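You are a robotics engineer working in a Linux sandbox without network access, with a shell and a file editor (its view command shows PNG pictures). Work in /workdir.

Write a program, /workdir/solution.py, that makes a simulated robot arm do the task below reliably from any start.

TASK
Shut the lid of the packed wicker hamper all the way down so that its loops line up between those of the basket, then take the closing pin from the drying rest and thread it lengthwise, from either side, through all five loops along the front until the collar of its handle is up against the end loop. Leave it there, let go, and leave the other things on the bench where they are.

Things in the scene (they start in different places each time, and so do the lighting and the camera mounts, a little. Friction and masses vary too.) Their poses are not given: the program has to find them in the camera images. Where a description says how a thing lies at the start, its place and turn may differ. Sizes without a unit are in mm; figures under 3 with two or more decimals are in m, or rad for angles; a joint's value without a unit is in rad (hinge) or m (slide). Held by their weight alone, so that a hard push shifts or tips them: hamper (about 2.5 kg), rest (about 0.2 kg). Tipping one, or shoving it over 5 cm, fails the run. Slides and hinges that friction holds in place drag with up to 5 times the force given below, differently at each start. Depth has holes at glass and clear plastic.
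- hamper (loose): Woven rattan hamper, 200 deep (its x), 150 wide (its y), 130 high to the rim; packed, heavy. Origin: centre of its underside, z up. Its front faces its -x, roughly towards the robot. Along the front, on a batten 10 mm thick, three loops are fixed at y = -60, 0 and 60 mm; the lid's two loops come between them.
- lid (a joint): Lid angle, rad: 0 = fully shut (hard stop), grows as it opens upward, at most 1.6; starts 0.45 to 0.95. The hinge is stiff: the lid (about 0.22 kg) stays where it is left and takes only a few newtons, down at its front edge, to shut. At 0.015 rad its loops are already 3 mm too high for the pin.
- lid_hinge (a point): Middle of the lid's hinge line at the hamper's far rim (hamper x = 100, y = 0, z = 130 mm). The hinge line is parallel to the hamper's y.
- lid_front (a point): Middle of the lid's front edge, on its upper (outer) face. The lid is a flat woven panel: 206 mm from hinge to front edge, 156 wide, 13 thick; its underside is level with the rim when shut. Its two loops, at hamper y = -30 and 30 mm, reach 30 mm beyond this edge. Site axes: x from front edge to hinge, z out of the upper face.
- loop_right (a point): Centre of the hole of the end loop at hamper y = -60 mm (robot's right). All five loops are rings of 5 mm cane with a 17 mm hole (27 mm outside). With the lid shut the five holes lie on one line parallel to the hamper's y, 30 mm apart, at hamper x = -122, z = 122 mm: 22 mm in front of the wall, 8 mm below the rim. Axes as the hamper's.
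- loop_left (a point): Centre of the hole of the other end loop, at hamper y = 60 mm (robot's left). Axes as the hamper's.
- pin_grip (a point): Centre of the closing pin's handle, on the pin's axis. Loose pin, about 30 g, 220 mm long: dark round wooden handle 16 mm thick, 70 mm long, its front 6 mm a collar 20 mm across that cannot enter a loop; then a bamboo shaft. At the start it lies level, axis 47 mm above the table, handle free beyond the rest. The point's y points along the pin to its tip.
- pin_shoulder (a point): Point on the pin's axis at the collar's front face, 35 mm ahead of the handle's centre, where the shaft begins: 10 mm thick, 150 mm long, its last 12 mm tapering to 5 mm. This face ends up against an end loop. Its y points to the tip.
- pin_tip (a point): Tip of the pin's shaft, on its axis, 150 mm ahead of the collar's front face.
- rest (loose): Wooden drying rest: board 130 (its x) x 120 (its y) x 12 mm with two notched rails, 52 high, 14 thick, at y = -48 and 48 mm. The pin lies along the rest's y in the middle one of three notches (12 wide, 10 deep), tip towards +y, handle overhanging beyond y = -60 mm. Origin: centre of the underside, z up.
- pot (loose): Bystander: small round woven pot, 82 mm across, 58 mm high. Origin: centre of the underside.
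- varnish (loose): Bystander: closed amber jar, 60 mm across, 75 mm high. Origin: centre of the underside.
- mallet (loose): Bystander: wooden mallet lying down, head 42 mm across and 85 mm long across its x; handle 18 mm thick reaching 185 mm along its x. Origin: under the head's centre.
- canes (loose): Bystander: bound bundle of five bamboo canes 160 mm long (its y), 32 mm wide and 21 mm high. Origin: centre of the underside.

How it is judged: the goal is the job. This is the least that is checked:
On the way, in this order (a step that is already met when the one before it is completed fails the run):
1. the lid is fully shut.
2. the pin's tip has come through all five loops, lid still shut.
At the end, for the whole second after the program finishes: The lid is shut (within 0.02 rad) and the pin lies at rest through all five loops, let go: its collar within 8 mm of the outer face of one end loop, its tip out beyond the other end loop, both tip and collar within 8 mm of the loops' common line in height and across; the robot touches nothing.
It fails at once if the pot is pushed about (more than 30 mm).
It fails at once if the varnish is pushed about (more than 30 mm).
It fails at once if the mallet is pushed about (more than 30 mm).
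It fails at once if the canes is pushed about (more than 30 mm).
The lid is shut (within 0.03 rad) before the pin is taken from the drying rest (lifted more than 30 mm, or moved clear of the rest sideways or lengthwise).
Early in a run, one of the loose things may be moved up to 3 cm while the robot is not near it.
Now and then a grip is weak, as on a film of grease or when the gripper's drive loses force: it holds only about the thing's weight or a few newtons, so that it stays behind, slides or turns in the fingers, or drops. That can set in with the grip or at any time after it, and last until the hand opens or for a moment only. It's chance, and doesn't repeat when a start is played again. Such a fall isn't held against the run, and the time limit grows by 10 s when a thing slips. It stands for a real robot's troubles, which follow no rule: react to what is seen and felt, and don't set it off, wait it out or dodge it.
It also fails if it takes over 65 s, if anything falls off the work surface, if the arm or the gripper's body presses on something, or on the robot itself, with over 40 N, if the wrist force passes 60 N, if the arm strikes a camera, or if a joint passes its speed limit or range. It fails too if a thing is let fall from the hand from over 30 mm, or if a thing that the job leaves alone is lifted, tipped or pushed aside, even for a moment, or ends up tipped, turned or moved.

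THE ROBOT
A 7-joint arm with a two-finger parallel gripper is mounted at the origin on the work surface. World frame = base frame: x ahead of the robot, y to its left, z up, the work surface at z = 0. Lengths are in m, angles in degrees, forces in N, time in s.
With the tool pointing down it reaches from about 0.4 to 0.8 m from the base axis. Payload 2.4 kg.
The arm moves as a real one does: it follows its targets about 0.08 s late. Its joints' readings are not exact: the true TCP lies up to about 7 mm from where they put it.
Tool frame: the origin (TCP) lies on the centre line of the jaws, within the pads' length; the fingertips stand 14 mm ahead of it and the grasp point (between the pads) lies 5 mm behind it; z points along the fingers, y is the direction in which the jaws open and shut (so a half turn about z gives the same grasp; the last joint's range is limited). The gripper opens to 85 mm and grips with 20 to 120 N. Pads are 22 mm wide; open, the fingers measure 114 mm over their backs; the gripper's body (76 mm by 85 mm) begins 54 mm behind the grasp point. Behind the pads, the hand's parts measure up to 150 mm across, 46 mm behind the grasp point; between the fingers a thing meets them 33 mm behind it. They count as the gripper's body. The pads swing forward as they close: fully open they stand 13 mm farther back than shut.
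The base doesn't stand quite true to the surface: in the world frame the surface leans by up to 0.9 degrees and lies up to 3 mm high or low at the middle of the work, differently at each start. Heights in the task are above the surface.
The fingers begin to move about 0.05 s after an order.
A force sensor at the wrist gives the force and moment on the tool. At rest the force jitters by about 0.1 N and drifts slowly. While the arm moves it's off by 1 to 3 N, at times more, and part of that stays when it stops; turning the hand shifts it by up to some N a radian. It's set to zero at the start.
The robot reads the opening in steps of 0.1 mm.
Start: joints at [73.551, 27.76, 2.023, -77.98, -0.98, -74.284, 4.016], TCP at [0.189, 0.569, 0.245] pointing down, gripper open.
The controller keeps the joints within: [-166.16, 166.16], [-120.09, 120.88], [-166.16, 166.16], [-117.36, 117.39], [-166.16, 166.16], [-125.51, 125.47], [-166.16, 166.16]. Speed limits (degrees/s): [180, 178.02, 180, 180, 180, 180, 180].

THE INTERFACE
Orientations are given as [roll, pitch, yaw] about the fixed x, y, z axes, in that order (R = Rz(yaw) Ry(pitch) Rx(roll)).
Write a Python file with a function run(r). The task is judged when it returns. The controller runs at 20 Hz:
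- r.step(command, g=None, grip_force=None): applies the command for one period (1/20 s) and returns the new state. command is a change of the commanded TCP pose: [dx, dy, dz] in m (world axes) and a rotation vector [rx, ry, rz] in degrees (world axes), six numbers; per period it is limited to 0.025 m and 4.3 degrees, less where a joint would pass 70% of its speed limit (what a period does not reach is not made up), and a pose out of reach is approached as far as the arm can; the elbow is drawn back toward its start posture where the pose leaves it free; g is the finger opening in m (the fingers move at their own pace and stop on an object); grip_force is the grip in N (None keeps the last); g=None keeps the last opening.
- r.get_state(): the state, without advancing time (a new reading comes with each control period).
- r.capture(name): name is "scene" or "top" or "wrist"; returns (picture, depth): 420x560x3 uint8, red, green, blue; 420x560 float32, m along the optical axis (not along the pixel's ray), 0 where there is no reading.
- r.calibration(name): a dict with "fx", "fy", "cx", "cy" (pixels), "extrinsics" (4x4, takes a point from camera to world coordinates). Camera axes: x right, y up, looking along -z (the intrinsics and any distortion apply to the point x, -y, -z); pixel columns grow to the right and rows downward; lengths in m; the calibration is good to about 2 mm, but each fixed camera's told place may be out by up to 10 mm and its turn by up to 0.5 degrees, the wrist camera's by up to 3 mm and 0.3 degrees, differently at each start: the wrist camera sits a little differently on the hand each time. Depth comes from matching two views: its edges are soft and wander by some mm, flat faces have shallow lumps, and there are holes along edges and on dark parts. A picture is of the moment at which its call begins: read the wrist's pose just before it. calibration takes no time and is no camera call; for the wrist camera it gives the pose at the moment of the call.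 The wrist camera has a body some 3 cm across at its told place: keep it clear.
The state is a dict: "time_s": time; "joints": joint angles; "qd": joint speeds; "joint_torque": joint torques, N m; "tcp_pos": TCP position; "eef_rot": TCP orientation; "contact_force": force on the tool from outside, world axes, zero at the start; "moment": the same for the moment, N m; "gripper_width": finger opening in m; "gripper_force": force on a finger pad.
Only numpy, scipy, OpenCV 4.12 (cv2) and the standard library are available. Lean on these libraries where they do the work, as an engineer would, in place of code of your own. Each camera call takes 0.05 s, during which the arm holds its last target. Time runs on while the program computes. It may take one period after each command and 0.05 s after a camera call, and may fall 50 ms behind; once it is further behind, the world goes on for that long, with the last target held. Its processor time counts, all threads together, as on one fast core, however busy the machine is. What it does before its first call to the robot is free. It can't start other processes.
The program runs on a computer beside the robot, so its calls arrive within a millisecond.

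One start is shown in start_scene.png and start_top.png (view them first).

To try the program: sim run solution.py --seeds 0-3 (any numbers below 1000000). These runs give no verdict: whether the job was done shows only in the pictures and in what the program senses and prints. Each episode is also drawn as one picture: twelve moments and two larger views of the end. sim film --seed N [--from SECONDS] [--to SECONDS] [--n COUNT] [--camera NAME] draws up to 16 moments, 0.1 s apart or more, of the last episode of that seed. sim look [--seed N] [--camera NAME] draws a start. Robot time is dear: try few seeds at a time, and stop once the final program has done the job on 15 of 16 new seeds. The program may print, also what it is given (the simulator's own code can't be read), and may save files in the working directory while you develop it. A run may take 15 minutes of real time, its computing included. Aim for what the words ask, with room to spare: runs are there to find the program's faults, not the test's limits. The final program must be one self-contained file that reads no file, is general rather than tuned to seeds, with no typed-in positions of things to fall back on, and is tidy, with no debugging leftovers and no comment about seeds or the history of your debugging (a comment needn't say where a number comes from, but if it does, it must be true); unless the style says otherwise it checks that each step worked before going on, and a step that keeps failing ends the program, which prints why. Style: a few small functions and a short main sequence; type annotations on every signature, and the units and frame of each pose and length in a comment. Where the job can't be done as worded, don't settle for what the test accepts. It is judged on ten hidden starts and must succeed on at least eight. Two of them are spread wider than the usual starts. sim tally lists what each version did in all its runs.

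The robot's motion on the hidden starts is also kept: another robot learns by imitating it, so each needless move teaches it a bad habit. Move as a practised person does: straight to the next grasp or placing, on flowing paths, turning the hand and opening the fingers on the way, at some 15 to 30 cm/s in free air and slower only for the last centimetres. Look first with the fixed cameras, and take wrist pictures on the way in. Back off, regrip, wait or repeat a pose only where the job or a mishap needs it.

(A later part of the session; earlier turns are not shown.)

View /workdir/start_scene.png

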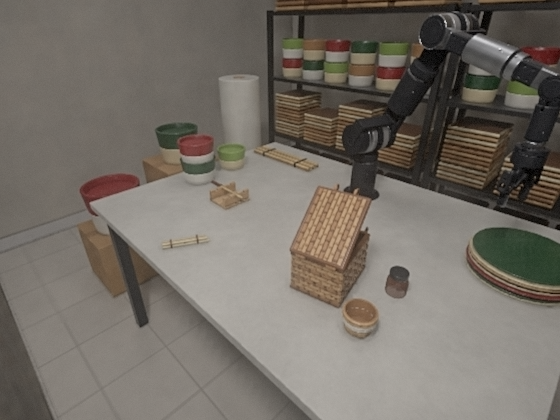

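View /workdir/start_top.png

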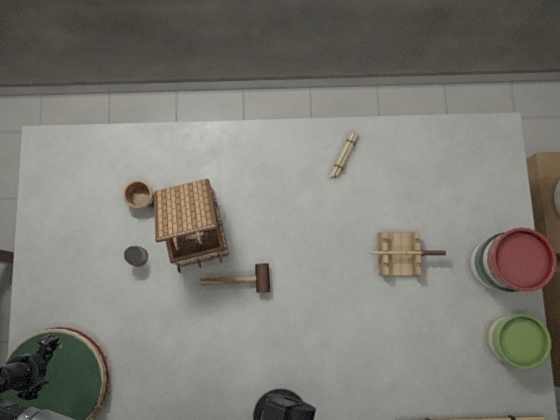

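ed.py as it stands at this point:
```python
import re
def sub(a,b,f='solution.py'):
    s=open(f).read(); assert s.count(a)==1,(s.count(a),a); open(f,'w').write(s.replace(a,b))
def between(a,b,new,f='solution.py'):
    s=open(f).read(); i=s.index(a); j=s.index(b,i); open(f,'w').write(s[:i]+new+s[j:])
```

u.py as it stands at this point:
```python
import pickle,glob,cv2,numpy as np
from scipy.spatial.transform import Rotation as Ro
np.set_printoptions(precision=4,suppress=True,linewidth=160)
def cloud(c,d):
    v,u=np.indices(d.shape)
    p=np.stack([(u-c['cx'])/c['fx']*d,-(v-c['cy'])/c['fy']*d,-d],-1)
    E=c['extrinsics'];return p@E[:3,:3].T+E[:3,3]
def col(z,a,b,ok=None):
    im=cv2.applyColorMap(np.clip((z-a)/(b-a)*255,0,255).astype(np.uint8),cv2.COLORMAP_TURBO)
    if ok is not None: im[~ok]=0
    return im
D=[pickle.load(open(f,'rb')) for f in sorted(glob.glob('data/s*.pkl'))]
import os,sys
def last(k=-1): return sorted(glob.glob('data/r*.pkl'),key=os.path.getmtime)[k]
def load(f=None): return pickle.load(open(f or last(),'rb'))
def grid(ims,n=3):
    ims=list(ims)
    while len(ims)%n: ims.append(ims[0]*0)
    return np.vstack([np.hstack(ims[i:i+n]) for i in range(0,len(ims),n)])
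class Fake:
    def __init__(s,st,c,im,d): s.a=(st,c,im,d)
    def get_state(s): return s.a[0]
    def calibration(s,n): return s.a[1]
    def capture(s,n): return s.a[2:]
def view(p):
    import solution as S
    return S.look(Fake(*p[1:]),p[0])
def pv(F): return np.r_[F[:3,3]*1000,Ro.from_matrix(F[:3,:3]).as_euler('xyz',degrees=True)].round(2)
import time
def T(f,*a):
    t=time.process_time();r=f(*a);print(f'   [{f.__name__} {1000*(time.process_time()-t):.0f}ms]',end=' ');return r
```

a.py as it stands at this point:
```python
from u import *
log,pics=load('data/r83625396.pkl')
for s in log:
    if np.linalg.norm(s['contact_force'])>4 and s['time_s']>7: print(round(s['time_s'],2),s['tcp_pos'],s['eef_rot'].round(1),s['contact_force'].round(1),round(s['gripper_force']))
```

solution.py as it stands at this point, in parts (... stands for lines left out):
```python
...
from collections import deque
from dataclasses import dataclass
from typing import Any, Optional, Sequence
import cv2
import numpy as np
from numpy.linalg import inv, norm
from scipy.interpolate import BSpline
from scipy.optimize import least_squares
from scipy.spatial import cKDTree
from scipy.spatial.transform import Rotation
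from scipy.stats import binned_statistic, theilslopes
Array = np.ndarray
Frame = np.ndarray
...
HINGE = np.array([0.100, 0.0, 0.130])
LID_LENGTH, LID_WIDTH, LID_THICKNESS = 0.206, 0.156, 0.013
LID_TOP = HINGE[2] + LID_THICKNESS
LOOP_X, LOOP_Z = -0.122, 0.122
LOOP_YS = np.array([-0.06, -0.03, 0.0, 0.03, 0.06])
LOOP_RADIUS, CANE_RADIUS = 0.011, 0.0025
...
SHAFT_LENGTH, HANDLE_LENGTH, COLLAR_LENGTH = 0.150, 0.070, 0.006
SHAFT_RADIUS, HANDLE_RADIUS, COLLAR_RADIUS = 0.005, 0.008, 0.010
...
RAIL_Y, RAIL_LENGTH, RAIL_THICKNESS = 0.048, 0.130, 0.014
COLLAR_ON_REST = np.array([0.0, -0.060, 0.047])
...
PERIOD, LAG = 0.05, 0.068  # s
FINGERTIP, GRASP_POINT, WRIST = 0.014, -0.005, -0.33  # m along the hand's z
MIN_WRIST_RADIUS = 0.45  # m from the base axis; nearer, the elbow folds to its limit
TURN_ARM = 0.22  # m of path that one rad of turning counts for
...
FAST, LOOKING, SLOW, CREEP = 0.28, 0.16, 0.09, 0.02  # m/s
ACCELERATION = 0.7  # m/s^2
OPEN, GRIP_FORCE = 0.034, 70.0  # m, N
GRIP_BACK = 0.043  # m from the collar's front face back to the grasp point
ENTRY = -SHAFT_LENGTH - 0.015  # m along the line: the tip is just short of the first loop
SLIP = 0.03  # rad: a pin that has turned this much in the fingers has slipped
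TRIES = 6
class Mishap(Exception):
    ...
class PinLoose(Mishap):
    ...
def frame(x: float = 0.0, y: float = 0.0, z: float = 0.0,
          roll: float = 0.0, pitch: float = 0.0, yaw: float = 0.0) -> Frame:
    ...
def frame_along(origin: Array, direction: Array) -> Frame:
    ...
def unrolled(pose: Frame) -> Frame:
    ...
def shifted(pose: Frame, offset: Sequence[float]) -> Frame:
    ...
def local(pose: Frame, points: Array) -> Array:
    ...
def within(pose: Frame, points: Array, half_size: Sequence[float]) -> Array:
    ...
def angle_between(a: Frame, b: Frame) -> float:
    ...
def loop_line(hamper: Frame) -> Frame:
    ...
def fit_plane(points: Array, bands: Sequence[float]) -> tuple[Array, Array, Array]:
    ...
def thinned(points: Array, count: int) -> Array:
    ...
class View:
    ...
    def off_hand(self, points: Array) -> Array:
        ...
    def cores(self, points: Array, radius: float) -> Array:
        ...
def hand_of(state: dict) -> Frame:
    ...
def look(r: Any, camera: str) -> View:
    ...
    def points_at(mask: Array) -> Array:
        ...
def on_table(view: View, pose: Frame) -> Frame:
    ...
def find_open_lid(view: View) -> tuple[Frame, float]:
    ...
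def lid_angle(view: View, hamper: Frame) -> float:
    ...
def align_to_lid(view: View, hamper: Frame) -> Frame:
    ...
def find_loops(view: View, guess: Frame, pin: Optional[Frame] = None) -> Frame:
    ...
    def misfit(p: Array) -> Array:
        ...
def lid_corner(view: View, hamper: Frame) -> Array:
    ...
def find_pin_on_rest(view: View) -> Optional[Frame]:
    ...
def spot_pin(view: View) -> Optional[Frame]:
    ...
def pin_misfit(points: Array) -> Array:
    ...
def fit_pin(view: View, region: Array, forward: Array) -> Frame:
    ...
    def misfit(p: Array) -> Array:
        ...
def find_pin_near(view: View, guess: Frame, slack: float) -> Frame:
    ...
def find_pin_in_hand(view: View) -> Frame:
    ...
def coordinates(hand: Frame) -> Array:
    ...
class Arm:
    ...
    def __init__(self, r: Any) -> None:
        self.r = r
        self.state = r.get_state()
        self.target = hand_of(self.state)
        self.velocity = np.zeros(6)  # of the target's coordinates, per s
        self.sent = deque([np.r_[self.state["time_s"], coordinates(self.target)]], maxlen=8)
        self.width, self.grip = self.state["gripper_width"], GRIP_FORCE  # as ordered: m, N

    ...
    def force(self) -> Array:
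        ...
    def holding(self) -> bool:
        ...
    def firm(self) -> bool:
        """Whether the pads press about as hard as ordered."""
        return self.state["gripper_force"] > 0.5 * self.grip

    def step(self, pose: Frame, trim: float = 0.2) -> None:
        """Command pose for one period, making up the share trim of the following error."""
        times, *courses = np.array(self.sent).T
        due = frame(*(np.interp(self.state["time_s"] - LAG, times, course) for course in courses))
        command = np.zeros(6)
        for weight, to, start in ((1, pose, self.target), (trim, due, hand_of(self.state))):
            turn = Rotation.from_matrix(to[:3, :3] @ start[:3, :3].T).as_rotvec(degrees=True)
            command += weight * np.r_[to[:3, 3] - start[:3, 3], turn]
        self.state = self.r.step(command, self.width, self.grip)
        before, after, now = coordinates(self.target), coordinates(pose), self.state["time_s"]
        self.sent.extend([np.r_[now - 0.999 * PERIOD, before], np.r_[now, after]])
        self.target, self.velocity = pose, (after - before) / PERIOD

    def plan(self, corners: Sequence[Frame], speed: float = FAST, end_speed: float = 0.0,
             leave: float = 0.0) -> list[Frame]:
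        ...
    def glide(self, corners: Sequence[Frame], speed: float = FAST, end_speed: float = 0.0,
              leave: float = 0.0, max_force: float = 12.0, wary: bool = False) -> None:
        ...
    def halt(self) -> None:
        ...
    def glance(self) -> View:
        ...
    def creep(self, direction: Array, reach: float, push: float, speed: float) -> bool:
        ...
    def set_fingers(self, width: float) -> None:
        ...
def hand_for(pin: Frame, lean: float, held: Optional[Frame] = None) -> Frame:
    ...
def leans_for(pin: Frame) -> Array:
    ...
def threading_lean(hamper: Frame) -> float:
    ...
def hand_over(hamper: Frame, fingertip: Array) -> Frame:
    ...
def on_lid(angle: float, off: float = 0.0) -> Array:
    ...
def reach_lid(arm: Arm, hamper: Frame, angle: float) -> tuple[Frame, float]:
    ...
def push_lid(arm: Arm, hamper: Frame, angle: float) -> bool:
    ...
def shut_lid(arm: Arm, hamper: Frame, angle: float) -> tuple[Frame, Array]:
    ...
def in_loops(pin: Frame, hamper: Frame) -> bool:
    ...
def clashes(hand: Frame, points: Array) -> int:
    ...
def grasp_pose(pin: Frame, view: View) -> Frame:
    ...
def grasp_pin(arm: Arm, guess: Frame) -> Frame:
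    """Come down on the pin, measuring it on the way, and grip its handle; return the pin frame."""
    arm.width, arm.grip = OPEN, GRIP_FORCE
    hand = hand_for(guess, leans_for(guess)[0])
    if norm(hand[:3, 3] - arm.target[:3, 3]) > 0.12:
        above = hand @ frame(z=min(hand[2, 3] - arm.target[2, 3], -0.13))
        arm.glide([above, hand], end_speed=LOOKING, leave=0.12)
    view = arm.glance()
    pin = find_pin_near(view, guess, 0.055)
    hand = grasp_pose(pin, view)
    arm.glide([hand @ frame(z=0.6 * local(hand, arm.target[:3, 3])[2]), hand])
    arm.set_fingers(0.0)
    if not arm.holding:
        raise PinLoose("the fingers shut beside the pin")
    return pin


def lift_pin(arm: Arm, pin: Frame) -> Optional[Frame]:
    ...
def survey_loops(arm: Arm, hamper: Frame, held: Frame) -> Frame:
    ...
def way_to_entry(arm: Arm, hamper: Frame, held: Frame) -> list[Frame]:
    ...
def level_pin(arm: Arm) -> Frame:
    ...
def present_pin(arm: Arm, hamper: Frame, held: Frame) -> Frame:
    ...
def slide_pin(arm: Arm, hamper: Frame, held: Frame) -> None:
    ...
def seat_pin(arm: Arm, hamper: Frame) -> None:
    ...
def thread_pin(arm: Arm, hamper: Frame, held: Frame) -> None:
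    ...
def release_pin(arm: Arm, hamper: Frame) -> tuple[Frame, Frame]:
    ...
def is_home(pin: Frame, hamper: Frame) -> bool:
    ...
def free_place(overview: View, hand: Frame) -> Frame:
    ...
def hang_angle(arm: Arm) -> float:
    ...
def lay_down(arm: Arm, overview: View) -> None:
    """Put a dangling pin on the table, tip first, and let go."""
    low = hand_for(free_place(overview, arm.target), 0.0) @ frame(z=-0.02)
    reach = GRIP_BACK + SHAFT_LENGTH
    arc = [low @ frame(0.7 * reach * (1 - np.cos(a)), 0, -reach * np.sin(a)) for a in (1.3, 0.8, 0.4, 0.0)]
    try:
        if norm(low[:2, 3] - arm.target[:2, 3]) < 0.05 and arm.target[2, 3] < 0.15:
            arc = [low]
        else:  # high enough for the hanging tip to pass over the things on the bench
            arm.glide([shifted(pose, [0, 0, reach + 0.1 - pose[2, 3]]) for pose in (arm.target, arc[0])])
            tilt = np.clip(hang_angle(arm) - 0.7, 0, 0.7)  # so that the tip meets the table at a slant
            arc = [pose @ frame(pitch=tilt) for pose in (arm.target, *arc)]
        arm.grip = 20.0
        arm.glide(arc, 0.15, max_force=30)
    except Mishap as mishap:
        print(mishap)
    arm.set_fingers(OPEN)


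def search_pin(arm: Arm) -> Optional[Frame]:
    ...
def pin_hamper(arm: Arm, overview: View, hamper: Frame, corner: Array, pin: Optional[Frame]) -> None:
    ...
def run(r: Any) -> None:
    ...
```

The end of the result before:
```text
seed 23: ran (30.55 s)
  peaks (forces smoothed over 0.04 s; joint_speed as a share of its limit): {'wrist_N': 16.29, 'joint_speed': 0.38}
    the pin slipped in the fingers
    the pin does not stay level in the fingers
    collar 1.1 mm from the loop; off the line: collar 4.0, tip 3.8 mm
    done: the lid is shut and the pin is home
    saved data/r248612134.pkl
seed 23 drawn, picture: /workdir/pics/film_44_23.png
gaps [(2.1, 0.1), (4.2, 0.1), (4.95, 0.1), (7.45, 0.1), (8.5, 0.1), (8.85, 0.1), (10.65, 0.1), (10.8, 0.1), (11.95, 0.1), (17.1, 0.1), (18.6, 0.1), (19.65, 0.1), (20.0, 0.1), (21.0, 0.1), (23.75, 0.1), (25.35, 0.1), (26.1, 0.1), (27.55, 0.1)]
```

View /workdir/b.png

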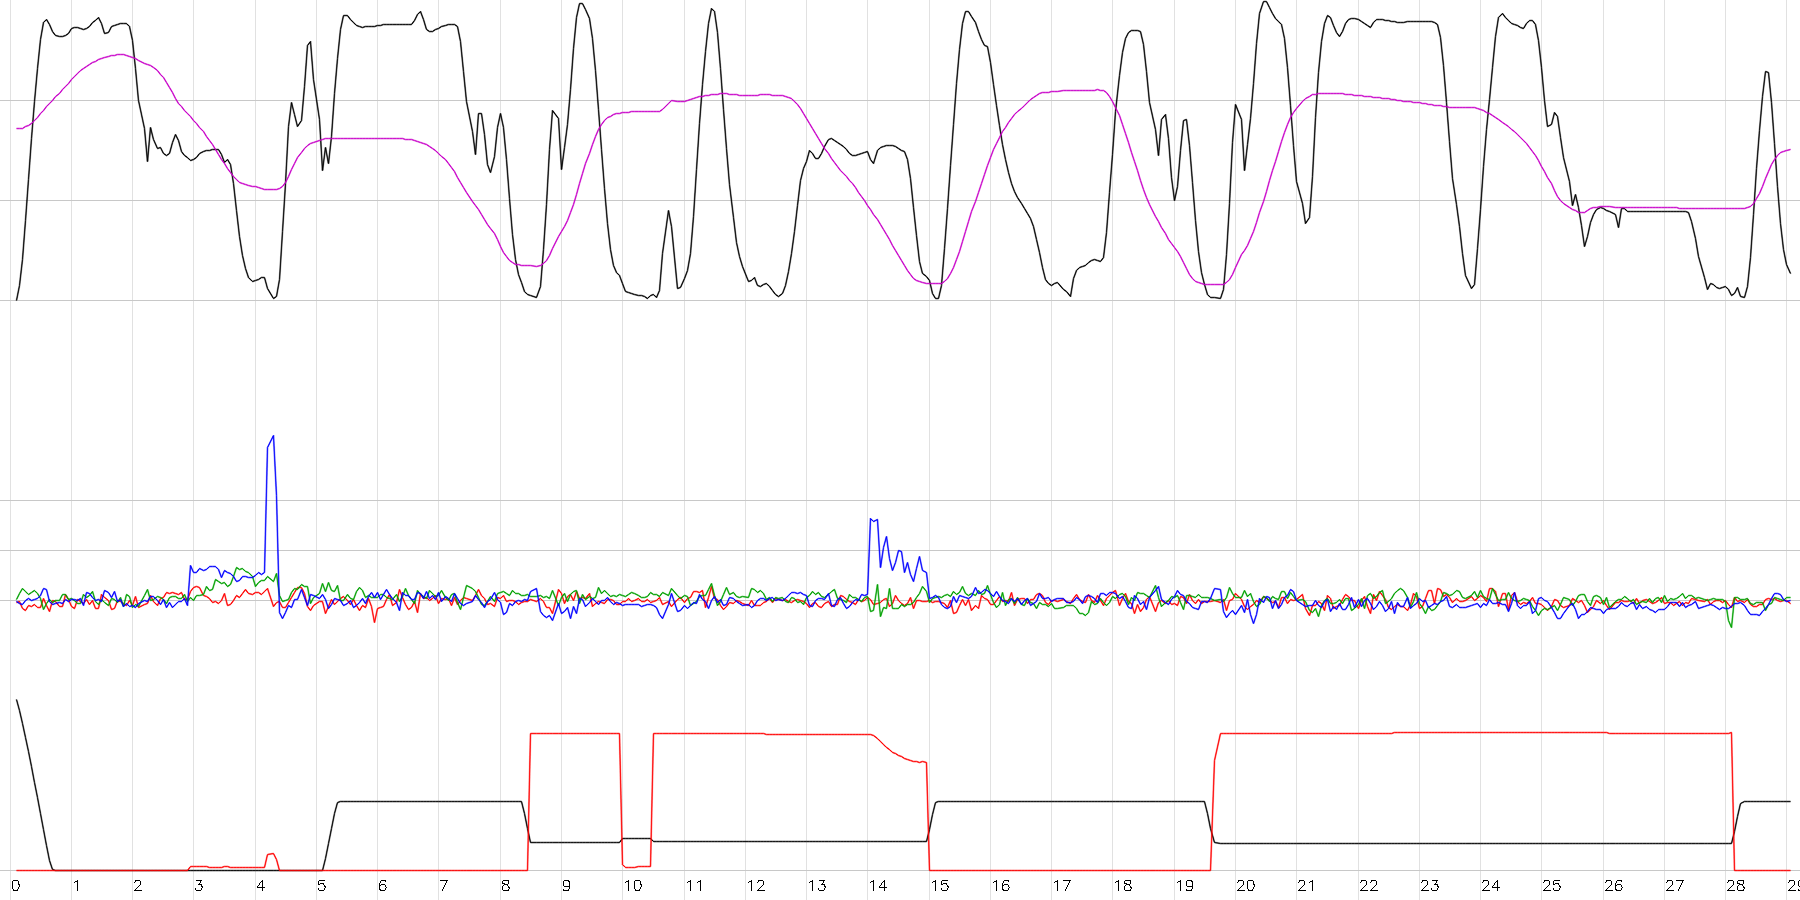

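```bash
cd /workdir; python3 - <<'E'
from ed import *
sub('''        self.width, self.grip = self.state["gripper_width"], GRIP_FORCE  # as ordered: m, N''','''        self.width = self.state["gripper_width"]  # the opening as ordered, m''')
sub("0.5 * self.grip","0.5 * GRIP_FORCE");sub("self.width, self.grip)","self.width, GRIP_FORCE)")
sub("arm.width, arm.grip = OPEN, GRIP_FORCE","arm.width = OPEN");sub("        arm.grip = 20.0\n","")
E
cat > a.py <<'E'
from u import *
import solution as S
for f in sorted(glob.glob('data/r9[2378]*.pkl'))+['data/r248612134.pkl','data/r9979038714.pkl']:
    log,pics=load(f);W=[p for p in pics if p[0]=='wrist'];v=view(W[-3]);held=S.find_pin_in_hand(v)
    pin=v.hand@held;g=S.find_loops(v,pin@S.frame(yaw=-np.pi/2)@S.frame(.122,.069,-.122),pin);L=S.loop_line(g)
    t1=W[-3][1]['time_s'];tips=np.array([S.local(L,(S.hand_of(s)@held@S.frame(.15))[:3,3])*1000 for s in log if t1-2.3<s['time_s']<t1])
    ref=tips[-8:].mean(0);print(f,[np.round([np.interp(x,tips[:,0],tips[:,k])-ref[k] for k in (1,2)],1).tolist() for x in (-5,0,10,30)])
E
python3 a.py; sed -n '/^# -* moving/,$p' solution.py; awk 'length>120{print FILENAME": "FNR": "length}' solution.py
```

```text
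# ---------------------------------------------------------------- moving

def coordinates(hand: Frame) -> Array:
    """x, y, z (m), roll, pitch, yaw (rad) of a hand pose, unwrapped the way the wrist can turn."""
    roll, pitch, yaw = Rotation.from_matrix(hand[:3, :3]).as_euler("xyz")
    bearing = np.arctan2(hand[1, 3], hand[0, 3])
    return np.r_[hand[:3, 3], roll % (2 * np.pi), pitch, bearing + (yaw - bearing + np.pi) % (2 * np.pi) - np.pi]


class Arm:
    """Moves the hand along smooth curves, and keeps its latest state."""

    def __init__(self, r: Any) -> None:
        self.r = r
        self.state = r.get_state()
        self.target = hand_of(self.state)
        self.velocity = np.zeros(6)  # of the target's coordinates, per s
        self.sent = deque([np.r_[self.state["time_s"], coordinates(self.target)]], maxlen=8)
        self.width = self.state["gripper_width"]  # the opening as ordered, m

    @property
    def force(self) -> Array:
        """Force on the hand (N, world axes)."""
        return np.array(self.state["contact_force"])

    @property
    def holding(self) -> bool:
        """Whether the closing fingers are kept apart by something as thick as the pin."""
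        return self.width == 0 and 0.006 < self.state["gripper_width"] < 0.023

    @property
    def firm(self) -> bool:
        """Whether the pads press about as hard as ordered."""
        return self.state["gripper_force"] > 0.5 * GRIP_FORCE

    def step(self, pose: Frame, trim: float = 0.2) -> None:
        """Command pose for one period, making up the share trim of the following error."""
        times, *courses = np.array(self.sent).T
        due = frame(*(np.interp(self.state["time_s"] - LAG, times, course) for course in courses))
        command = np.zeros(6)
        for weight, to, start in ((1, pose, self.target), (trim, due, hand_of(self.state))):
            turn = Rotation.from_matrix(to[:3, :3] @ start[:3, :3].T).as_rotvec(degrees=True)
            command += weight * np.r_[to[:3, 3] - start[:3, 3], turn]
        self.state = self.r.step(command, self.width, GRIP_FORCE)
        before, after, now = coordinates(self.target), coordinates(pose), self.state["time_s"]
        self.sent.extend([np.r_[now - 0.999 * PERIOD, before], np.r_[now, after]])
        self.target, self.velocity = pose, (after - before) / PERIOD

    def plan(self, corners: Sequence[Frame], speed: float = FAST, end_speed: float = 0.0,
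             leave: float = 0.0) -> list[Frame]:
        """A pose per period on a curve that rounds the corners and ends leave (m) short of the last."""
        scale = np.array([1, 1, 1, TURN_ARM, TURN_ARM, TURN_ARM])
        start, present = coordinates(self.target), norm(self.velocity * scale)
        control = np.array([start, start + 0.12 * self.velocity, *map(coordinates, corners)])
        knots = np.r_[0, 0, np.linspace(0, 1, len(control) - 1), 1, 1]
        curve = BSpline(knots, control, 2)(np.linspace(0, 1, 300))
        length = np.r_[0, np.cumsum(norm(np.diff(curve, axis=0) * scale, axis=1) + 1e-9)]
        along = np.linspace(0, max(length[-1] - leave, 0.3 * length[-1]), 150)
        curve = np.array([np.interp(along, length, course) for course in curve.T]).T
        bend = np.r_[0, norm(np.diff(curve * scale, 2, axis=0), axis=1), 0] / along[1] ** 2
        limit = np.minimum(np.sqrt(1.5 * ACCELERATION / (bend + 1e-6)), speed)
        limit = np.minimum(limit, max(end_speed, CREEP) + 6 * (along[-1] - along))
        limit[0] = max(present, CREEP)
        speeds = np.sqrt((limit ** 2 + 2 * ACCELERATION * abs(along[:, None] - along)).min(axis=1))
        times = np.r_[0, np.cumsum(2 * along[1] / (speeds[1:] + speeds[:-1]))]
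        ticks = np.linspace(0, times[-1], max(1, round(times[-1] / PERIOD)) + 1)[1:]
        return [frame(*row) for row in zip(*(np.interp(ticks, times, course) for course in curve.T))]

    def glide(self, corners: Sequence[Frame], speed: float = FAST, end_speed: float = 0.0,
              leave: float = 0.0, max_force: float = 12.0, wary: bool = False) -> None:
        """Follow a planned curve. A knock (N) or a lost pin is a Mishap; if wary, a fading grip ends it early."""
        held, resting = self.holding, self.force
        for pose in self.plan(corners, speed, end_speed, leave):
            self.step(pose)
            if held and not self.holding:
                self.halt()
                raise PinLoose("the pin has dropped from the fingers")
            if min(norm(self.force), norm(self.force - resting)) > max_force:
                self.halt()
                raise Mishap("the hand met something in its way")
            if wary and not self.firm:
                self.halt()
                return
        if end_speed == 0:
            self.velocity[:] = 0

    def halt(self) -> None:
        """Stay where the hand is now."""
        self.step(hand_of(self.state), trim=0)
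        self.velocity[:] = 0

    def glance(self) -> View:
        """A wrist picture in passing; the period it takes is made up before and after it."""
        velocity = self.velocity
        if norm(velocity[:3]) < 0.05:
            return look(self.r, "wrist")
        self.step(frame(*(coordinates(self.target) + 1.5 * PERIOD * velocity)), trim=0)
        view = look(self.r, "wrist")
        self.step(frame(*(coordinates(self.target) + 1.5 * PERIOD * velocity)), trim=0)
        self.velocity = velocity
        return view

    def creep(self, direction: Array, reach: float, push: float, speed: float) -> bool:
        """Go along direction (world) for up to reach (m); True once the push has grown by push (N)."""
        resting = self.force
        for _ in range(int(np.ceil(reach / (speed * PERIOD)))):
            self.step(shifted(self.target, direction * speed * PERIOD), trim=0)
            if (resting - self.force) @ direction > push:
                break
        self.velocity[:] = 0
        return bool((resting - self.force) @ direction > push)

    def set_fingers(self, width: float) -> None:
        """Order an opening (m) and stay until the fingers are there or bear on something."""
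        self.width = width
        for _ in range(10):
            self.step(self.target, trim=0)
            if (width == 0 and self.firm) or abs(self.state["gripper_width"] - width) < 0.005:
                break


def hand_for(pin: Frame, lean: float, held: Optional[Frame] = None) -> Frame:
    """The hand pose that holds the pin at pin, leaning (rad) about its axis; held is the pin in the hand frame."""
    held = frame(GRIP_BACK, 0, GRASP_POINT) if held is None else held
    return pin @ frame(roll=np.pi + lean) @ inv(held)


def leans_for(pin: Frame) -> Array:
    """The leans (rad) about the pin's axis that keep the wrist far enough from the base, least first."""
    leans = np.radians(sorted(range(-30, 31, 2), key=abs))
    wrists = pin[:3, 3] - GRIP_BACK * pin[:3, 0] + WRIST * (np.outer(np.sin(leans), pin[:3, 1])
                                                            - np.outer(np.cos(leans), pin[:3, 2]))
    radii = norm(wrists[:, :2], axis=1)
    return leans[radii >= min(MIN_WRIST_RADIUS, radii.max())]


def threading_lean(hamper: Frame) -> float:
    """The lean (rad) for all work at the hamper, so that the camera's mounting error cancels."""
    return float(leans_for(loop_line(hamper) @ frame(ENTRY - 0.02))[0])


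def hand_over(hamper: Frame, fingertip: Array) -> Frame:
    """The hand pose, turned as for threading, with the shut fingers' tip at fingertip (m, hamper frame)."""
    return hamper @ frame(*fingertip, roll=np.pi + threading_lean(hamper), yaw=np.pi / 2) @ frame(z=-FINGERTIP)


# ---------------------------------------------------------------- the lid

def on_lid(angle: float, off: float = 0.0) -> Array:
    """The fingertips' place (m, hamper frame) off (m) the spot to push on a lid at angle (rad)."""
    corner = 0.009 * np.sin(angle)  # on a slope the fingertips touch with their corner
    return (frame(*HINGE, pitch=angle) @ frame(0.05 - LID_LENGTH, 0, LID_THICKNESS + corner + off))[:3, 3]


def reach_lid(arm: Arm, hamper: Frame, angle: float) -> tuple[Frame, float]:
    """Come in over the open lid, shutting the fingers; return the hamper and angle (rad) seen there."""
    arm.width = 0.0
    before = on_lid(angle, 0.035)
    above = hand_over(hamper, before + [0, 0, 0.06])
    midway = above.copy()
    midway[:2, 3] = (above[:2, 3] + arm.target[:2, 3]) / 2
    arm.glide([midway, above, hand_over(hamper, before)], end_speed=LOOKING, leave=0.08)
    return find_open_lid(arm.glance())


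def push_lid(arm: Arm, hamper: Frame, angle: float) -> bool:
    """Meet the lid square on and push it down its arc onto its stop; False if the hand is held up on the way."""
    turned = hand_over(hamper, np.zeros(3))
    spots = [on_lid(angle, 0.04), *map(on_lid, np.linspace(angle, 0.03, 6))]
    give = 0.0  # m towards the hinge: the hand yields so as not to drag the hamper
    for pose in arm.plan([shifted(turned, hamper[:3, :3] @ spot) for spot in spots], 0.15, 0.025):
        give = np.clip(give + 0.0001 * arm.force @ hamper[:3, 0], -0.003, 0.02)
        arm.step(shifted(pose, give * hamper[:3, 0]), trim=0)
        if norm(arm.force[:2]) > 14 or norm(arm.force) > 25:
            arm.halt()
            return bool(local(hamper, arm.target[:3, 3])[2] < LID_TOP + FINGERTIP + 0.01)
    return arm.creep(-hamper[:3, 2], 0.02, 7.0, 0.02)


def shut_lid(arm: Arm, hamper: Frame, angle: float) -> tuple[Frame, Array]:
    """Shut the lid and check it on leaving; return the hamper frame and the scene camera's lid corner."""
    for _ in range(3):
        down = push_lid(arm, hamper, angle)
        scene = look(arm.r, "scene")
        way = [shifted(arm.target, [0, 0, 0.06])]
        if down:
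            way.append(hand_over(hamper, np.array([-0.1, -0.05, LID_TOP + 0.065])))
        arm.glide(way, end_speed=LOOKING if down else 0.0, leave=0.01, max_force=45)
        view = arm.glance()
        angle = lid_angle(view, hamper)
        if angle < 0.008:
            found = find_loops(view, hamper)
            return found, lid_corner(scene, found)
        print(f"the lid is still {angle:.3f} rad open")
        if angle > 0.12:
            hamper, angle = find_open_lid(view)
        angle = max(angle, 0.06)
    raise Mishap("the lid does not stay shut")


# ---------------------------------------------------------------- the pin

def in_loops(pin: Frame, hamper: Frame) -> bool:
    """Whether the pin's shaft passes through the first loop."""
    along, *off_axis = local(pin, loop_line(hamper)[:3, 3])
    return bool(-0.01 < along < SHAFT_LENGTH and norm(off_axis) < 0.009)


def clashes(hand: Frame, points: Array) -> int:
    """How many of the points (m) the open hand would sweep through on its way down to hand."""
    x, y, z = local(hand, points).T
    fingers = (abs(x) < 0.013) & (abs(y) < OPEN / 2 + 0.012) & (abs(y) > OPEN / 2 - 0.003) & (z < FINGERTIP)
    knuckles = (abs(x) < 0.02) & (abs(y) < 0.072) & (z < -0.035)
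    body = (abs(x - 0.02) < 0.065) & (abs(y) < 0.045) & (z < -0.055)
    return int(np.count_nonzero(fingers | knuckles | body))


def grasp_pose(pin: Frame, view: View) -> Frame:
    """A hand pose on the handle that is clear of the table and of the things around the pin."""
    things = view.off_hand(thinned(view.wood[within(pin, view.wood, (0.15, 0.15, 0.2))], 5000))
    table = on_table(view, pin)[2, 3]
    options = []
    for lean in leans_for(pin)[:24:3]:
        for back in (GRIP_BACK, GRIP_BACK + 0.013, GRIP_BACK - 0.014):
            hand = hand_for(pin, lean, frame(back, 0, GRASP_POINT))
            lowest = table + 0.002 + FINGERTIP * np.cos(lean) + OPEN / 2 * np.sin(abs(lean))
            options.append(hand @ frame(z=min(0.0, hand[2, 3] - lowest)))
            if clashes(options[-1], things) < 4:
                return options[-1]
    return min(options, key=lambda option: clashes(option, things))


def grasp_pin(arm: Arm, guess: Frame) -> Frame:
    """Come down on the pin, measuring it on the way, and grip its handle; return the pin frame."""
    arm.width = OPEN
    hand = hand_for(guess, leans_for(guess)[0])
    if norm(hand[:3, 3] - arm.target[:3, 3]) > 0.12:
        above = hand @ frame(z=min(hand[2, 3] - arm.target[2, 3], -0.13))
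        arm.glide([above, hand], end_speed=LOOKING, leave=0.12)
    view = arm.glance()
    pin = find_pin_near(view, guess, 0.055)
    hand = grasp_pose(pin, view)
    arm.glide([hand @ frame(z=0.6 * local(hand, arm.target[:3, 3])[2]), hand])
    arm.set_fingers(0.0)
    if not arm.holding:
        raise PinLoose("the fingers shut beside the pin")
    return pin


def lift_pin(arm: Arm, pin: Frame) -> Optional[Frame]:
    """Lift the pin and return it in the hand frame; if it sags or stays behind, leave it there and return None."""
    grasp = arm.target
    try:
        arm.glide([shifted(grasp, [0, 0, 0.028])], end_speed=0.12)
        held = find_pin_in_hand(arm.glance())
        if angle_between(held, inv(grasp) @ pin) < 0.06 and arm.firm:
            return held
        print("the pin slipped as it was lifted")
    except PinLoose as mishap:
        print(mishap)
    if arm.holding:
        arm.glide([shifted(grasp, [0, 0, 0.002])], LOOKING)
    arm.set_fingers(OPEN)
    return None


def survey_loops(arm: Arm, hamper: Frame, held: Frame) -> Frame:
    """Rise over the loops, with the held pin out of the line of sight, and return the hamper frame afresh."""
    lookout = loop_line(hamper) @ frame(roll=np.pi + threading_lean(hamper)) @ frame(0, 0.035, -0.16)
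    for goal, end_speed in ((shifted(arm.target, [0, 0, lookout[2, 3] - arm.target[2, 3]]), SLOW), (lookout, 0.0)):
        arm.glide([goal], end_speed=end_speed, wary=True)
        view = arm.glance()
        if angle_between(find_pin_in_hand(view), held) > SLIP or not arm.firm:
            raise Mishap("the pin slipped in the fingers")
    return find_loops(view, hamper)


def way_to_entry(arm: Arm, hamper: Frame, held: Frame) -> list[Frame]:
    """Corners of the way to the first loop: straight there, or over the top if the hamper is in the way."""
    line, lean = loop_line(hamper), threading_lean(hamper)
    corners = [hand_for(line @ frame(x), lean, held) for x in (ENTRY - 0.04, ENTRY)]
    if arm.target[2, 3] < 0.07:
        corners.insert(0, shifted(arm.target, [0, 0, 0.12 - arm.target[2, 3]]))
    on_pin = held @ np.array([[x, 0, 0, 1] for x in np.linspace(-HANDLE_LENGTH, SHAFT_LENGTH, 5)]).T
    swept = np.vstack([(pose @ on_pin)[:3].T for pose in arm.plan(corners, leave=0.02)])
    if within(hamper, swept, (0.145, LID_WIDTH / 2 + 0.008, LID_TOP + 0.02)).any():
        over = [shifted(pose, [0, 0, max(0.0, 0.21 - pose[2, 3])]) for pose in (arm.target, corners[-2])]
        return over + corners[-2:]
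    return corners


def level_pin(arm: Arm) -> Frame:
    """Tilt the hand until a pin that has turned in it is level; return the pin in the hand frame if it stays."""
    arm.halt()
    held = find_pin_in_hand(arm.glance())
    if angle_between(held, np.eye(4)) < 0.8:
        pin = arm.target @ held
        level = frame_along(np.r_[pin[:2, 3], max(arm.target[2, 3], LOOP_Z)], pin[:3, 0] * [1, 1, 0])
        arm.glide([hand_for(level, leans_for(level)[0], held)])
        earlier, held = held, find_pin_in_hand(arm.glance())
        if angle_between(held, earlier) < SLIP and arm.firm:
            return held
    raise PinLoose("the pin does not stay level in the fingers")


def present_pin(arm: Arm, hamper: Frame, held: Frame) -> Frame:
    """Carry the pin's tip up to the first loop, watching it; return the pin in the hand frame as last seen."""
    for _ in range(10):
        corners = way_to_entry(arm, hamper, held)
        distance = norm(corners[-1][:3, 3] - arm.target[:3, 3])
        last_leg = distance < 0.22 or len(corners) > 3
        arm.glide(corners, end_speed=SLOW if last_leg else 0.2, leave=0.024 if last_leg else distance - 0.1, wary=True)
        arrived = last_leg and arm.firm
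        earlier, held = held, find_pin_in_hand(arm.glance())
        if angle_between(held, earlier) > SLIP or not arm.firm:
            print("the pin slipped in the fingers on the way")
            held = level_pin(arm)
        elif arrived:
            return held
    raise PinLoose("the pin keeps slipping")


def slide_pin(arm: Arm, hamper: Frame, held: Frame) -> None:
    """Slide the pin along the loops' line until its collar is nearly there, checking that the tip goes in."""
    line, lean = loop_line(hamper), threading_lean(hamper)
    start = local(line, (arm.target @ held)[:3, 3])[0]
    if start < -SHAFT_LENGTH:
        stations = (start + 0.015, start + 0.023, 0.02 - SHAFT_LENGTH)
        arm.glide([hand_for(line @ frame(x), lean, held) for x in stations], SLOW, SLOW, max_force=6.0, wary=True)
        view = arm.glance()
        if not in_loops(view.hand @ find_pin_in_hand(view), hamper):
            raise Mishap("the pin's tip did not go into the first loop")
    if start < -0.02:
        arm.glide([hand_for(line @ frame(-0.006), lean, held)], SLOW, end_speed=0.025, max_force=6.0)


def seat_pin(arm: Arm, hamper: Frame) -> None:
    """See that the pin is in the loops, and push on gently until its collar touches."""
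    view = arm.glance()
    pin = view.hand @ find_pin_in_hand(view)
    hamper = find_loops(view, hamper, pin)
    if not in_loops(pin, hamper):
        raise Mishap("the pin went past the loops")
    line = loop_line(hamper)
    gap = -local(line, (arm.target @ inv(view.hand) @ pin)[:3, 3])[0]
    room = -0.028 - local(line, arm.target[:3, 3])[0]  # the fingers stay clear of the lid's corner
    arm.creep(line[:3, 0], min(gap + 0.003, room), 2.0, 0.015)


def thread_pin(arm: Arm, hamper: Frame, held: Frame) -> None:
    """Thread the pin home; after a Mishap with the pin still held, first draw it back clear of the hamper."""
    try:
        slide_pin(arm, hamper, held)
        seat_pin(arm, hamper)
    except Mishap:
        if arm.holding:
            line = loop_line(hamper)
            back = ENTRY - GRIP_BACK - 0.04 - local(line, arm.target[:3, 3])[0]
            arm.glide([shifted(arm.target, back * line[:3, 0])], LOOKING, max_force=25)
        raise


def release_pin(arm: Arm, hamper: Frame) -> tuple[Frame, Frame]:
    """Let go and rise; return the pin frame and the hamper frame as seen from above."""
    arm.set_fingers(OPEN)
    arm.glide([arm.target @ frame(z=-0.09)])
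    view = arm.glance()
    pin = find_pin_near(view, loop_line(hamper), 0.02)
    return pin, find_loops(view, hamper, pin)


def is_home(pin: Frame, hamper: Frame) -> bool:
    """Whether the pin lies along the loops' line with its collar at the first loop."""
    collar, tip = (local(loop_line(hamper), (pin @ frame(x))[:3, 3]) for x in (0, SHAFT_LENGTH))
    gap, collar_off, tip_off = -collar[0], norm(collar[1:]), norm(tip[1:])
    print(f"collar {1000 * gap:.1f} mm from the loop; off the line: collar {1000 * collar_off:.1f}, tip {1000 * tip_off:.1f} mm")
    return bool(gap < 0.004 and collar_off < 0.007 and tip_off < 0.008)


# ---------------------------------------------------------------- getting a loose pin back

def free_place(overview: View, hand: Frame) -> Frame:
    """A pin frame on bare table, well within reach, near the hand and heading as it does."""
    x, y, z = overview.surface.T
    things = cKDTree(overview.surface[(z > 0.015) & (z < 0.4), :2])
    places = overview.surface[(abs(z) < 0.01) & (np.hypot(x, y) > 0.48) & (np.hypot(x, y) < 0.7), :2]
    places = thinned(places[norm(places - hand[:2, 3], axis=1) < 0.3], 800)
    heading = hand[:2, 0] / norm(hand[:2, 0])
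    along = np.linspace(-0.03, GRIP_BACK + SHAFT_LENGTH, 8)
    room = things.query(places[:, None] + along[:, None] * heading, distance_upper_bound=0.1)[0]
    lacking = np.maximum(np.linspace(0.06, 0.035, 8) - room, 0).max(axis=1)
    place = places[np.argmin(20 * lacking + norm(places + 0.03 * heading - hand[:2, 3], axis=1))]
    return frame_along(np.r_[place + GRIP_BACK * heading, HANDLE_RADIUS], np.r_[heading, 0])


def hang_angle(arm: Arm) -> float:
    """How steeply (rad) the pin hangs in the hand; one that cannot be seen hangs behind the fingers."""
    try:
        return angle_between(find_pin_in_hand(arm.glance()), np.eye(4))
    except PinLoose:
        return np.pi / 2


def lay_down(arm: Arm, overview: View) -> None:
    """Put a dangling pin on the table, tip first, and let go."""
    low = hand_for(free_place(overview, arm.target), 0.0) @ frame(z=-0.02)
    reach = GRIP_BACK + SHAFT_LENGTH
    arc = [low @ frame(0.7 * reach * (1 - np.cos(a)), 0, -reach * np.sin(a)) for a in (1.3, 0.8, 0.4, 0.0)]
    try:
        if norm(low[:2, 3] - arm.target[:2, 3]) < 0.05 and arm.target[2, 3] < 0.15:
            arc = [low]
        else:  # high enough for the hanging tip to pass over the things on the bench
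            arm.glide([shifted(pose, [0, 0, reach + 0.1 - pose[2, 3]]) for pose in (arm.target, arc[0])])
            tilt = np.clip(hang_angle(arm) - 0.7, 0, 0.7)  # so that the tip meets the table at a slant
            arc = [pose @ frame(pitch=tilt) for pose in (arm.target, *arc)]
        arm.glide(arc, 0.15, max_force=30)
    except Mishap as mishap:
        print(mishap)
    arm.set_fingers(OPEN)


def search_pin(arm: Arm) -> Optional[Frame]:
    """Open the hand, rise and look for the pin, stepping aside if need be; return its rough pin frame."""
    if arm.width != OPEN:
        arm.set_fingers(OPEN)
    x, y = arm.target[:2, 3]
    bearing, radius = np.arctan2(y, x), np.clip(np.hypot(x, y), 0.48, 0.62)
    rise = [shifted(arm.target, [0, 0, max(0.0, 0.25 - arm.target[2, 3])])]
    for aside in (-0.05, -0.5, -0.95, 0.4):
        lookout = frame(yaw=max(bearing + aside, -1.0)) @ frame(radius, 0, 0.3, roll=np.pi, yaw=np.pi / 2)
        arm.glide([*rise, lookout])
        rise = []
        for camera in ("wrist", "top"):
            pin = spot_pin(look(arm.r, camera))
            if pin is not None:
                return pin
    return None


# ---------------------------------------------------------------- the job

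def pin_hamper(arm: Arm, overview: View, hamper: Frame, corner: Array, pin: Optional[Frame]) -> None:
    """Take the pin and thread it home, going on from wherever a mishap leaves it."""
    held = None  # the pin in the hand frame
    doubtful = False  # whether the hamper may no longer be where it was measured
    for _ in range(TRIES):
        if pin is None and not arm.holding:
            pin = search_pin(arm)
            if pin is None:
                raise Mishap("the pin is nowhere to be seen")
        try:
            if arm.holding:
                earlier, held = held, level_pin(arm)
                doubtful |= earlier is not None and angle_between(held, earlier) < SLIP  # the pin was not to blame
            else:
                pin = grasp_pin(arm, pin)
                earlier, corner = corner, lid_corner(look(arm.r, "scene"), hamper)
                doubtful |= bool(norm(corner - earlier) > 0.004)
                held = unrolled(inv(arm.target) @ pin) if in_loops(pin, hamper) else lift_pin(arm, pin)
                if held is None:
                    continue
            if not in_loops(arm.target @ held, hamper):
                if doubtful:
                    hamper, doubtful = survey_loops(arm, hamper, held), False
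                held = present_pin(arm, hamper, held)
            thread_pin(arm, hamper, held)
            pin, hamper = release_pin(arm, hamper)
            if is_home(pin, hamper):
                return
            print("the pin is not home yet")
        except Mishap as mishap:
            print(mishap)
            pin = None
            if isinstance(mishap, PinLoose) and arm.holding:
                lay_down(arm, overview)
    raise Mishap(f"the pin is not home after {TRIES} tries")


def run(r: Any) -> None:
    """Shut the lid, then pin it."""
    arm = Arm(r)
    try:
        overview = look(r, "top")
        pin = find_pin_on_rest(overview)
        hamper, angle = reach_lid(arm, *find_open_lid(overview))
        hamper, corner = shut_lid(arm, hamper, angle)
        pin_hamper(arm, overview, hamper, corner, pin)
        print("done: the lid is shut and the pin is home")
    except Mishap as mishap:
        print(f"stopped: {mishap}")
solution.py: 762: 129
Traceback (most recent call last):
  File "/workdir/a.py", line 5, in <module>
    pin=v.hand@held;g=S.find_loops(v,pin@S.frame(yaw=-np.pi/2)@S.frame(.122,.069,-.122),pin);L=S.loop_line(g)
                      ~~~~~~~~~~~~^^^^^^^^^^^^^^^^^^^^^^^^^^^^^^^^^^^^^^^^^^^^^^^^^^^^^^^^^^
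  File "/workdir/solution.py", line 256, in find_loops
    raise Mishap("the loops are not in view")
solution.Mishap: the loops are not in view
```

```bash
cd /workdir; sed -i 's/g=S.find_loops(v,pin@/g=S.find_loops(v,S.unrolled(pin)@/' a.py; python3 a.py
```

```text
data/r9247164733.pkl [[1.4, -0.0], [1.0, 0.2], [-0.1, 0.2], [-0.2, -0.1]]
data/r9248886992.pkl [[-0.1, -0.3], [-1.5, -0.2], [-2.1, -0.3], [-0.1, -0.1]]
data/r9252426810.pkl [[-0.6, 0.2], [-1.7, 0.6], [-2.4, 0.5], [-1.5, -0.3]]
data/r9257878230.pkl [[1.4, 0.0], [0.4, 0.2], [-0.2, 0.0], [0.1, -0.3]]
data/r9302382722.pkl [[-0.4, -0.1], [-1.0, -0.1], [-0.7, -0.3], [-0.5, 0.0]]
data/r9304562695.pkl [[-0.9, -0.4], [-1.2, -0.3], [-0.7, -0.3], [-0.4, 0.1]]
data/r9310485256.pkl [[1.5, -0.5], [1.0, -0.2], [-0.3, 0.7], [-0.5, 0.1]]
data/r9322889456.pkl [[-0.0, 0.4], [-2.0, 0.5], [-2.5, 0.3], [-2.1, -0.3]]
data/r9720304951.pkl [[0.0, -0.1], [0.6, -0.4], [-0.1, -0.1], [-0.2, -0.1]]
data/r9899804371.pkl [[0.6, -0.2], [-0.0, -0.2], [0.5, -0.2], [0.6, 0.1]]
data/r248612134.pkl [[-0.1, -1.2], [-1.0, 0.2], [-0.8, 1.1], [-0.1, 0.1]]
data/r9979038714.pkl [[-1.9, -0.8], [-2.2, 1.2], [-0.2, 0.8], [0.3, -0.4]]
```

```bash
cd /workdir; python3 - <<'E'
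from ed import *
sub("TRIES = 6","RUN_UP = 0.055  # m of the line before ENTRY in which the hand straightens out\nTRIES = 6")
sub('''    corners = [hand_for(line @ frame(x), lean, held) for x in (ENTRY - 0.04, ENTRY)]
    if arm.target[2, 3] < 0.07:
        corners.insert(0, shifted(arm.target, [0, 0, 0.12 - arm.target[2, 3]]))
''','''    run_up = [hand_for(line @ frame(ENTRY - share * RUN_UP), lean, held) for share in (1, 0.75, 0)]
    rise = [shifted(arm.target, [0, 0, 0.12 - arm.target[2, 3]])] if arm.target[2, 3] < 0.07 else []
''')
sub("arm.plan(corners, leave=0.02)","arm.plan(rise + run_up, leave=0.02)")
sub('''        over = [shifted(pose, [0, 0, max(0.0, 0.21 - pose[2, 3])]) for pose in (arm.target, corners[-2])]
        return over + corners[-2:]
    return corners
''','''        rise = [shifted(pose, [0, 0, max(0.0, 0.21 - pose[2, 3])]) for pose in (arm.target, run_up[0])]
    return rise + run_up
''')
between("        last_leg = distance","        earlier, held = held, find_pin_in_hand(arm.glance())\n        if angle_between(held, earlier) > SLIP",'''        if distance > 0.24 and arm.target[2, 3] < LID_TOP:  # a long way round is watched every 10 cm
            arm.glide(corners, end_speed=0.2, leave=distance - 0.1, wary=True)
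        else:
            arm.glide(corners, end_speed=SLOW, leave=0.022, wary=True)
''')
sub("        elif arrived:\n","        elif norm(corners[-1][:3, 3] - arm.target[:3, 3]) < 0.025:\n")
sub("ENTRY - GRIP_BACK - 0.04 -","ENTRY - RUN_UP - GRIP_BACK -")
sub('''did not go into the first loop")
''','''did not go into the first loop")
    elif start < -0.02:  # gripped anew while partly in: it lies askew in the loops
        arm.glide([hand_for(line @ frame(start), lean, held)], SLOW)
''')
sub('''    print(f"collar {1000 * gap:.1f} mm from the loop; off the line: collar {1000 * collar_off:.1f}, tip {1000 * tip_off:.1f} mm")''','''    print(f"collar to loop {1000 * gap:.1f} mm; off the line: collar {1000 * collar_off:.1f}, tip {1000 * tip_off:.1f}")''')
sub('''                earlier, corner = corner, lid_corner(look(arm.r, "scene"), hamper)
                doubtful |= bool(norm(corner - earlier) > 0.004)''','''                old_corner, corner = corner, lid_corner(look(arm.r, "scene"), hamper)
                doubtful |= bool(norm(corner - old_corner) > 0.004)''')
sub("a long way round is watched","a long carry is watched")
E
awk 'length>120{print FNR": "length}' solution.py; mkdir -p old; mv data/r* old/; cat solution.py rec.py > dev.py; sim run dev.py --seeds 12,17,18,14 2>&1 | grep -vE "printed|drawn" ; sed -i "s#^for f in .*#for f in sorted(glob.glob('data/r*.pkl')):#" a.py; python3 a.py
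```

```text
seed 12: ran (17.45 s)
  peaks (forces smoothed over 0.04 s; joint_speed as a share of its limit): {'wrist_N': 21.16, 'joint_speed': 0.25}
    the pin slipped as it was lifted
    collar to loop -0.3 mm; off the line: collar 4.6, tip 3.9
    done: the lid is shut and the pin is home
    saved data/r403298995.pkl
seed 17: ran (14.65 s)
  peaks (forces smoothed over 0.04 s; joint_speed as a share of its limit): {'wrist_N': 22.81, 'joint_speed': 0.24}
    collar to loop -1.2 mm; off the line: collar 3.4, tip 3.6
    done: the lid is shut and the pin is home
    saved data/r382654948.pkl
seed 18: ran (15.3 s)
  peaks (forces smoothed over 0.04 s; joint_speed as a share of its limit): {'wrist_N': 18.43, 'joint_speed': 0.22}
    collar to loop -1.0 mm; off the line: collar 3.8, tip 3.4
    done: the lid is shut and the pin is home
    saved data/r394391439.pkl
seed 14: ran (14.15 s)
  peaks (forces smoothed over 0.04 s; joint_speed as a share of its limit): {'wrist_N': 22.52, 'joint_speed': 0.27}
    collar to loop -1.5 mm; off the line: collar 3.8, tip 3.8
    done: the lid is shut and the pin is home
    saved data/r381817987.pkl
4 run
data/r381817987.pkl [[-0.7, -0.3], [-0.9, -0.4], [-0.9, -0.2], [-0.9, 0.1]]
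data/r382654948.pkl [[-0.6, -0.3], [-0.5, -0.2], [-0.4, -0.0], [-0.1, 0.0]]
data/r394391439.pkl [[-1.6, 0.3], [-1.7, 0.5], [-1.7, 0.7], [-1.0, -0.1]]
data/r403298995.pkl [[-0.5, 0.5], [-0.6, 0.6], [-0.5, 0.3], [-0.1, -0.3]]
```

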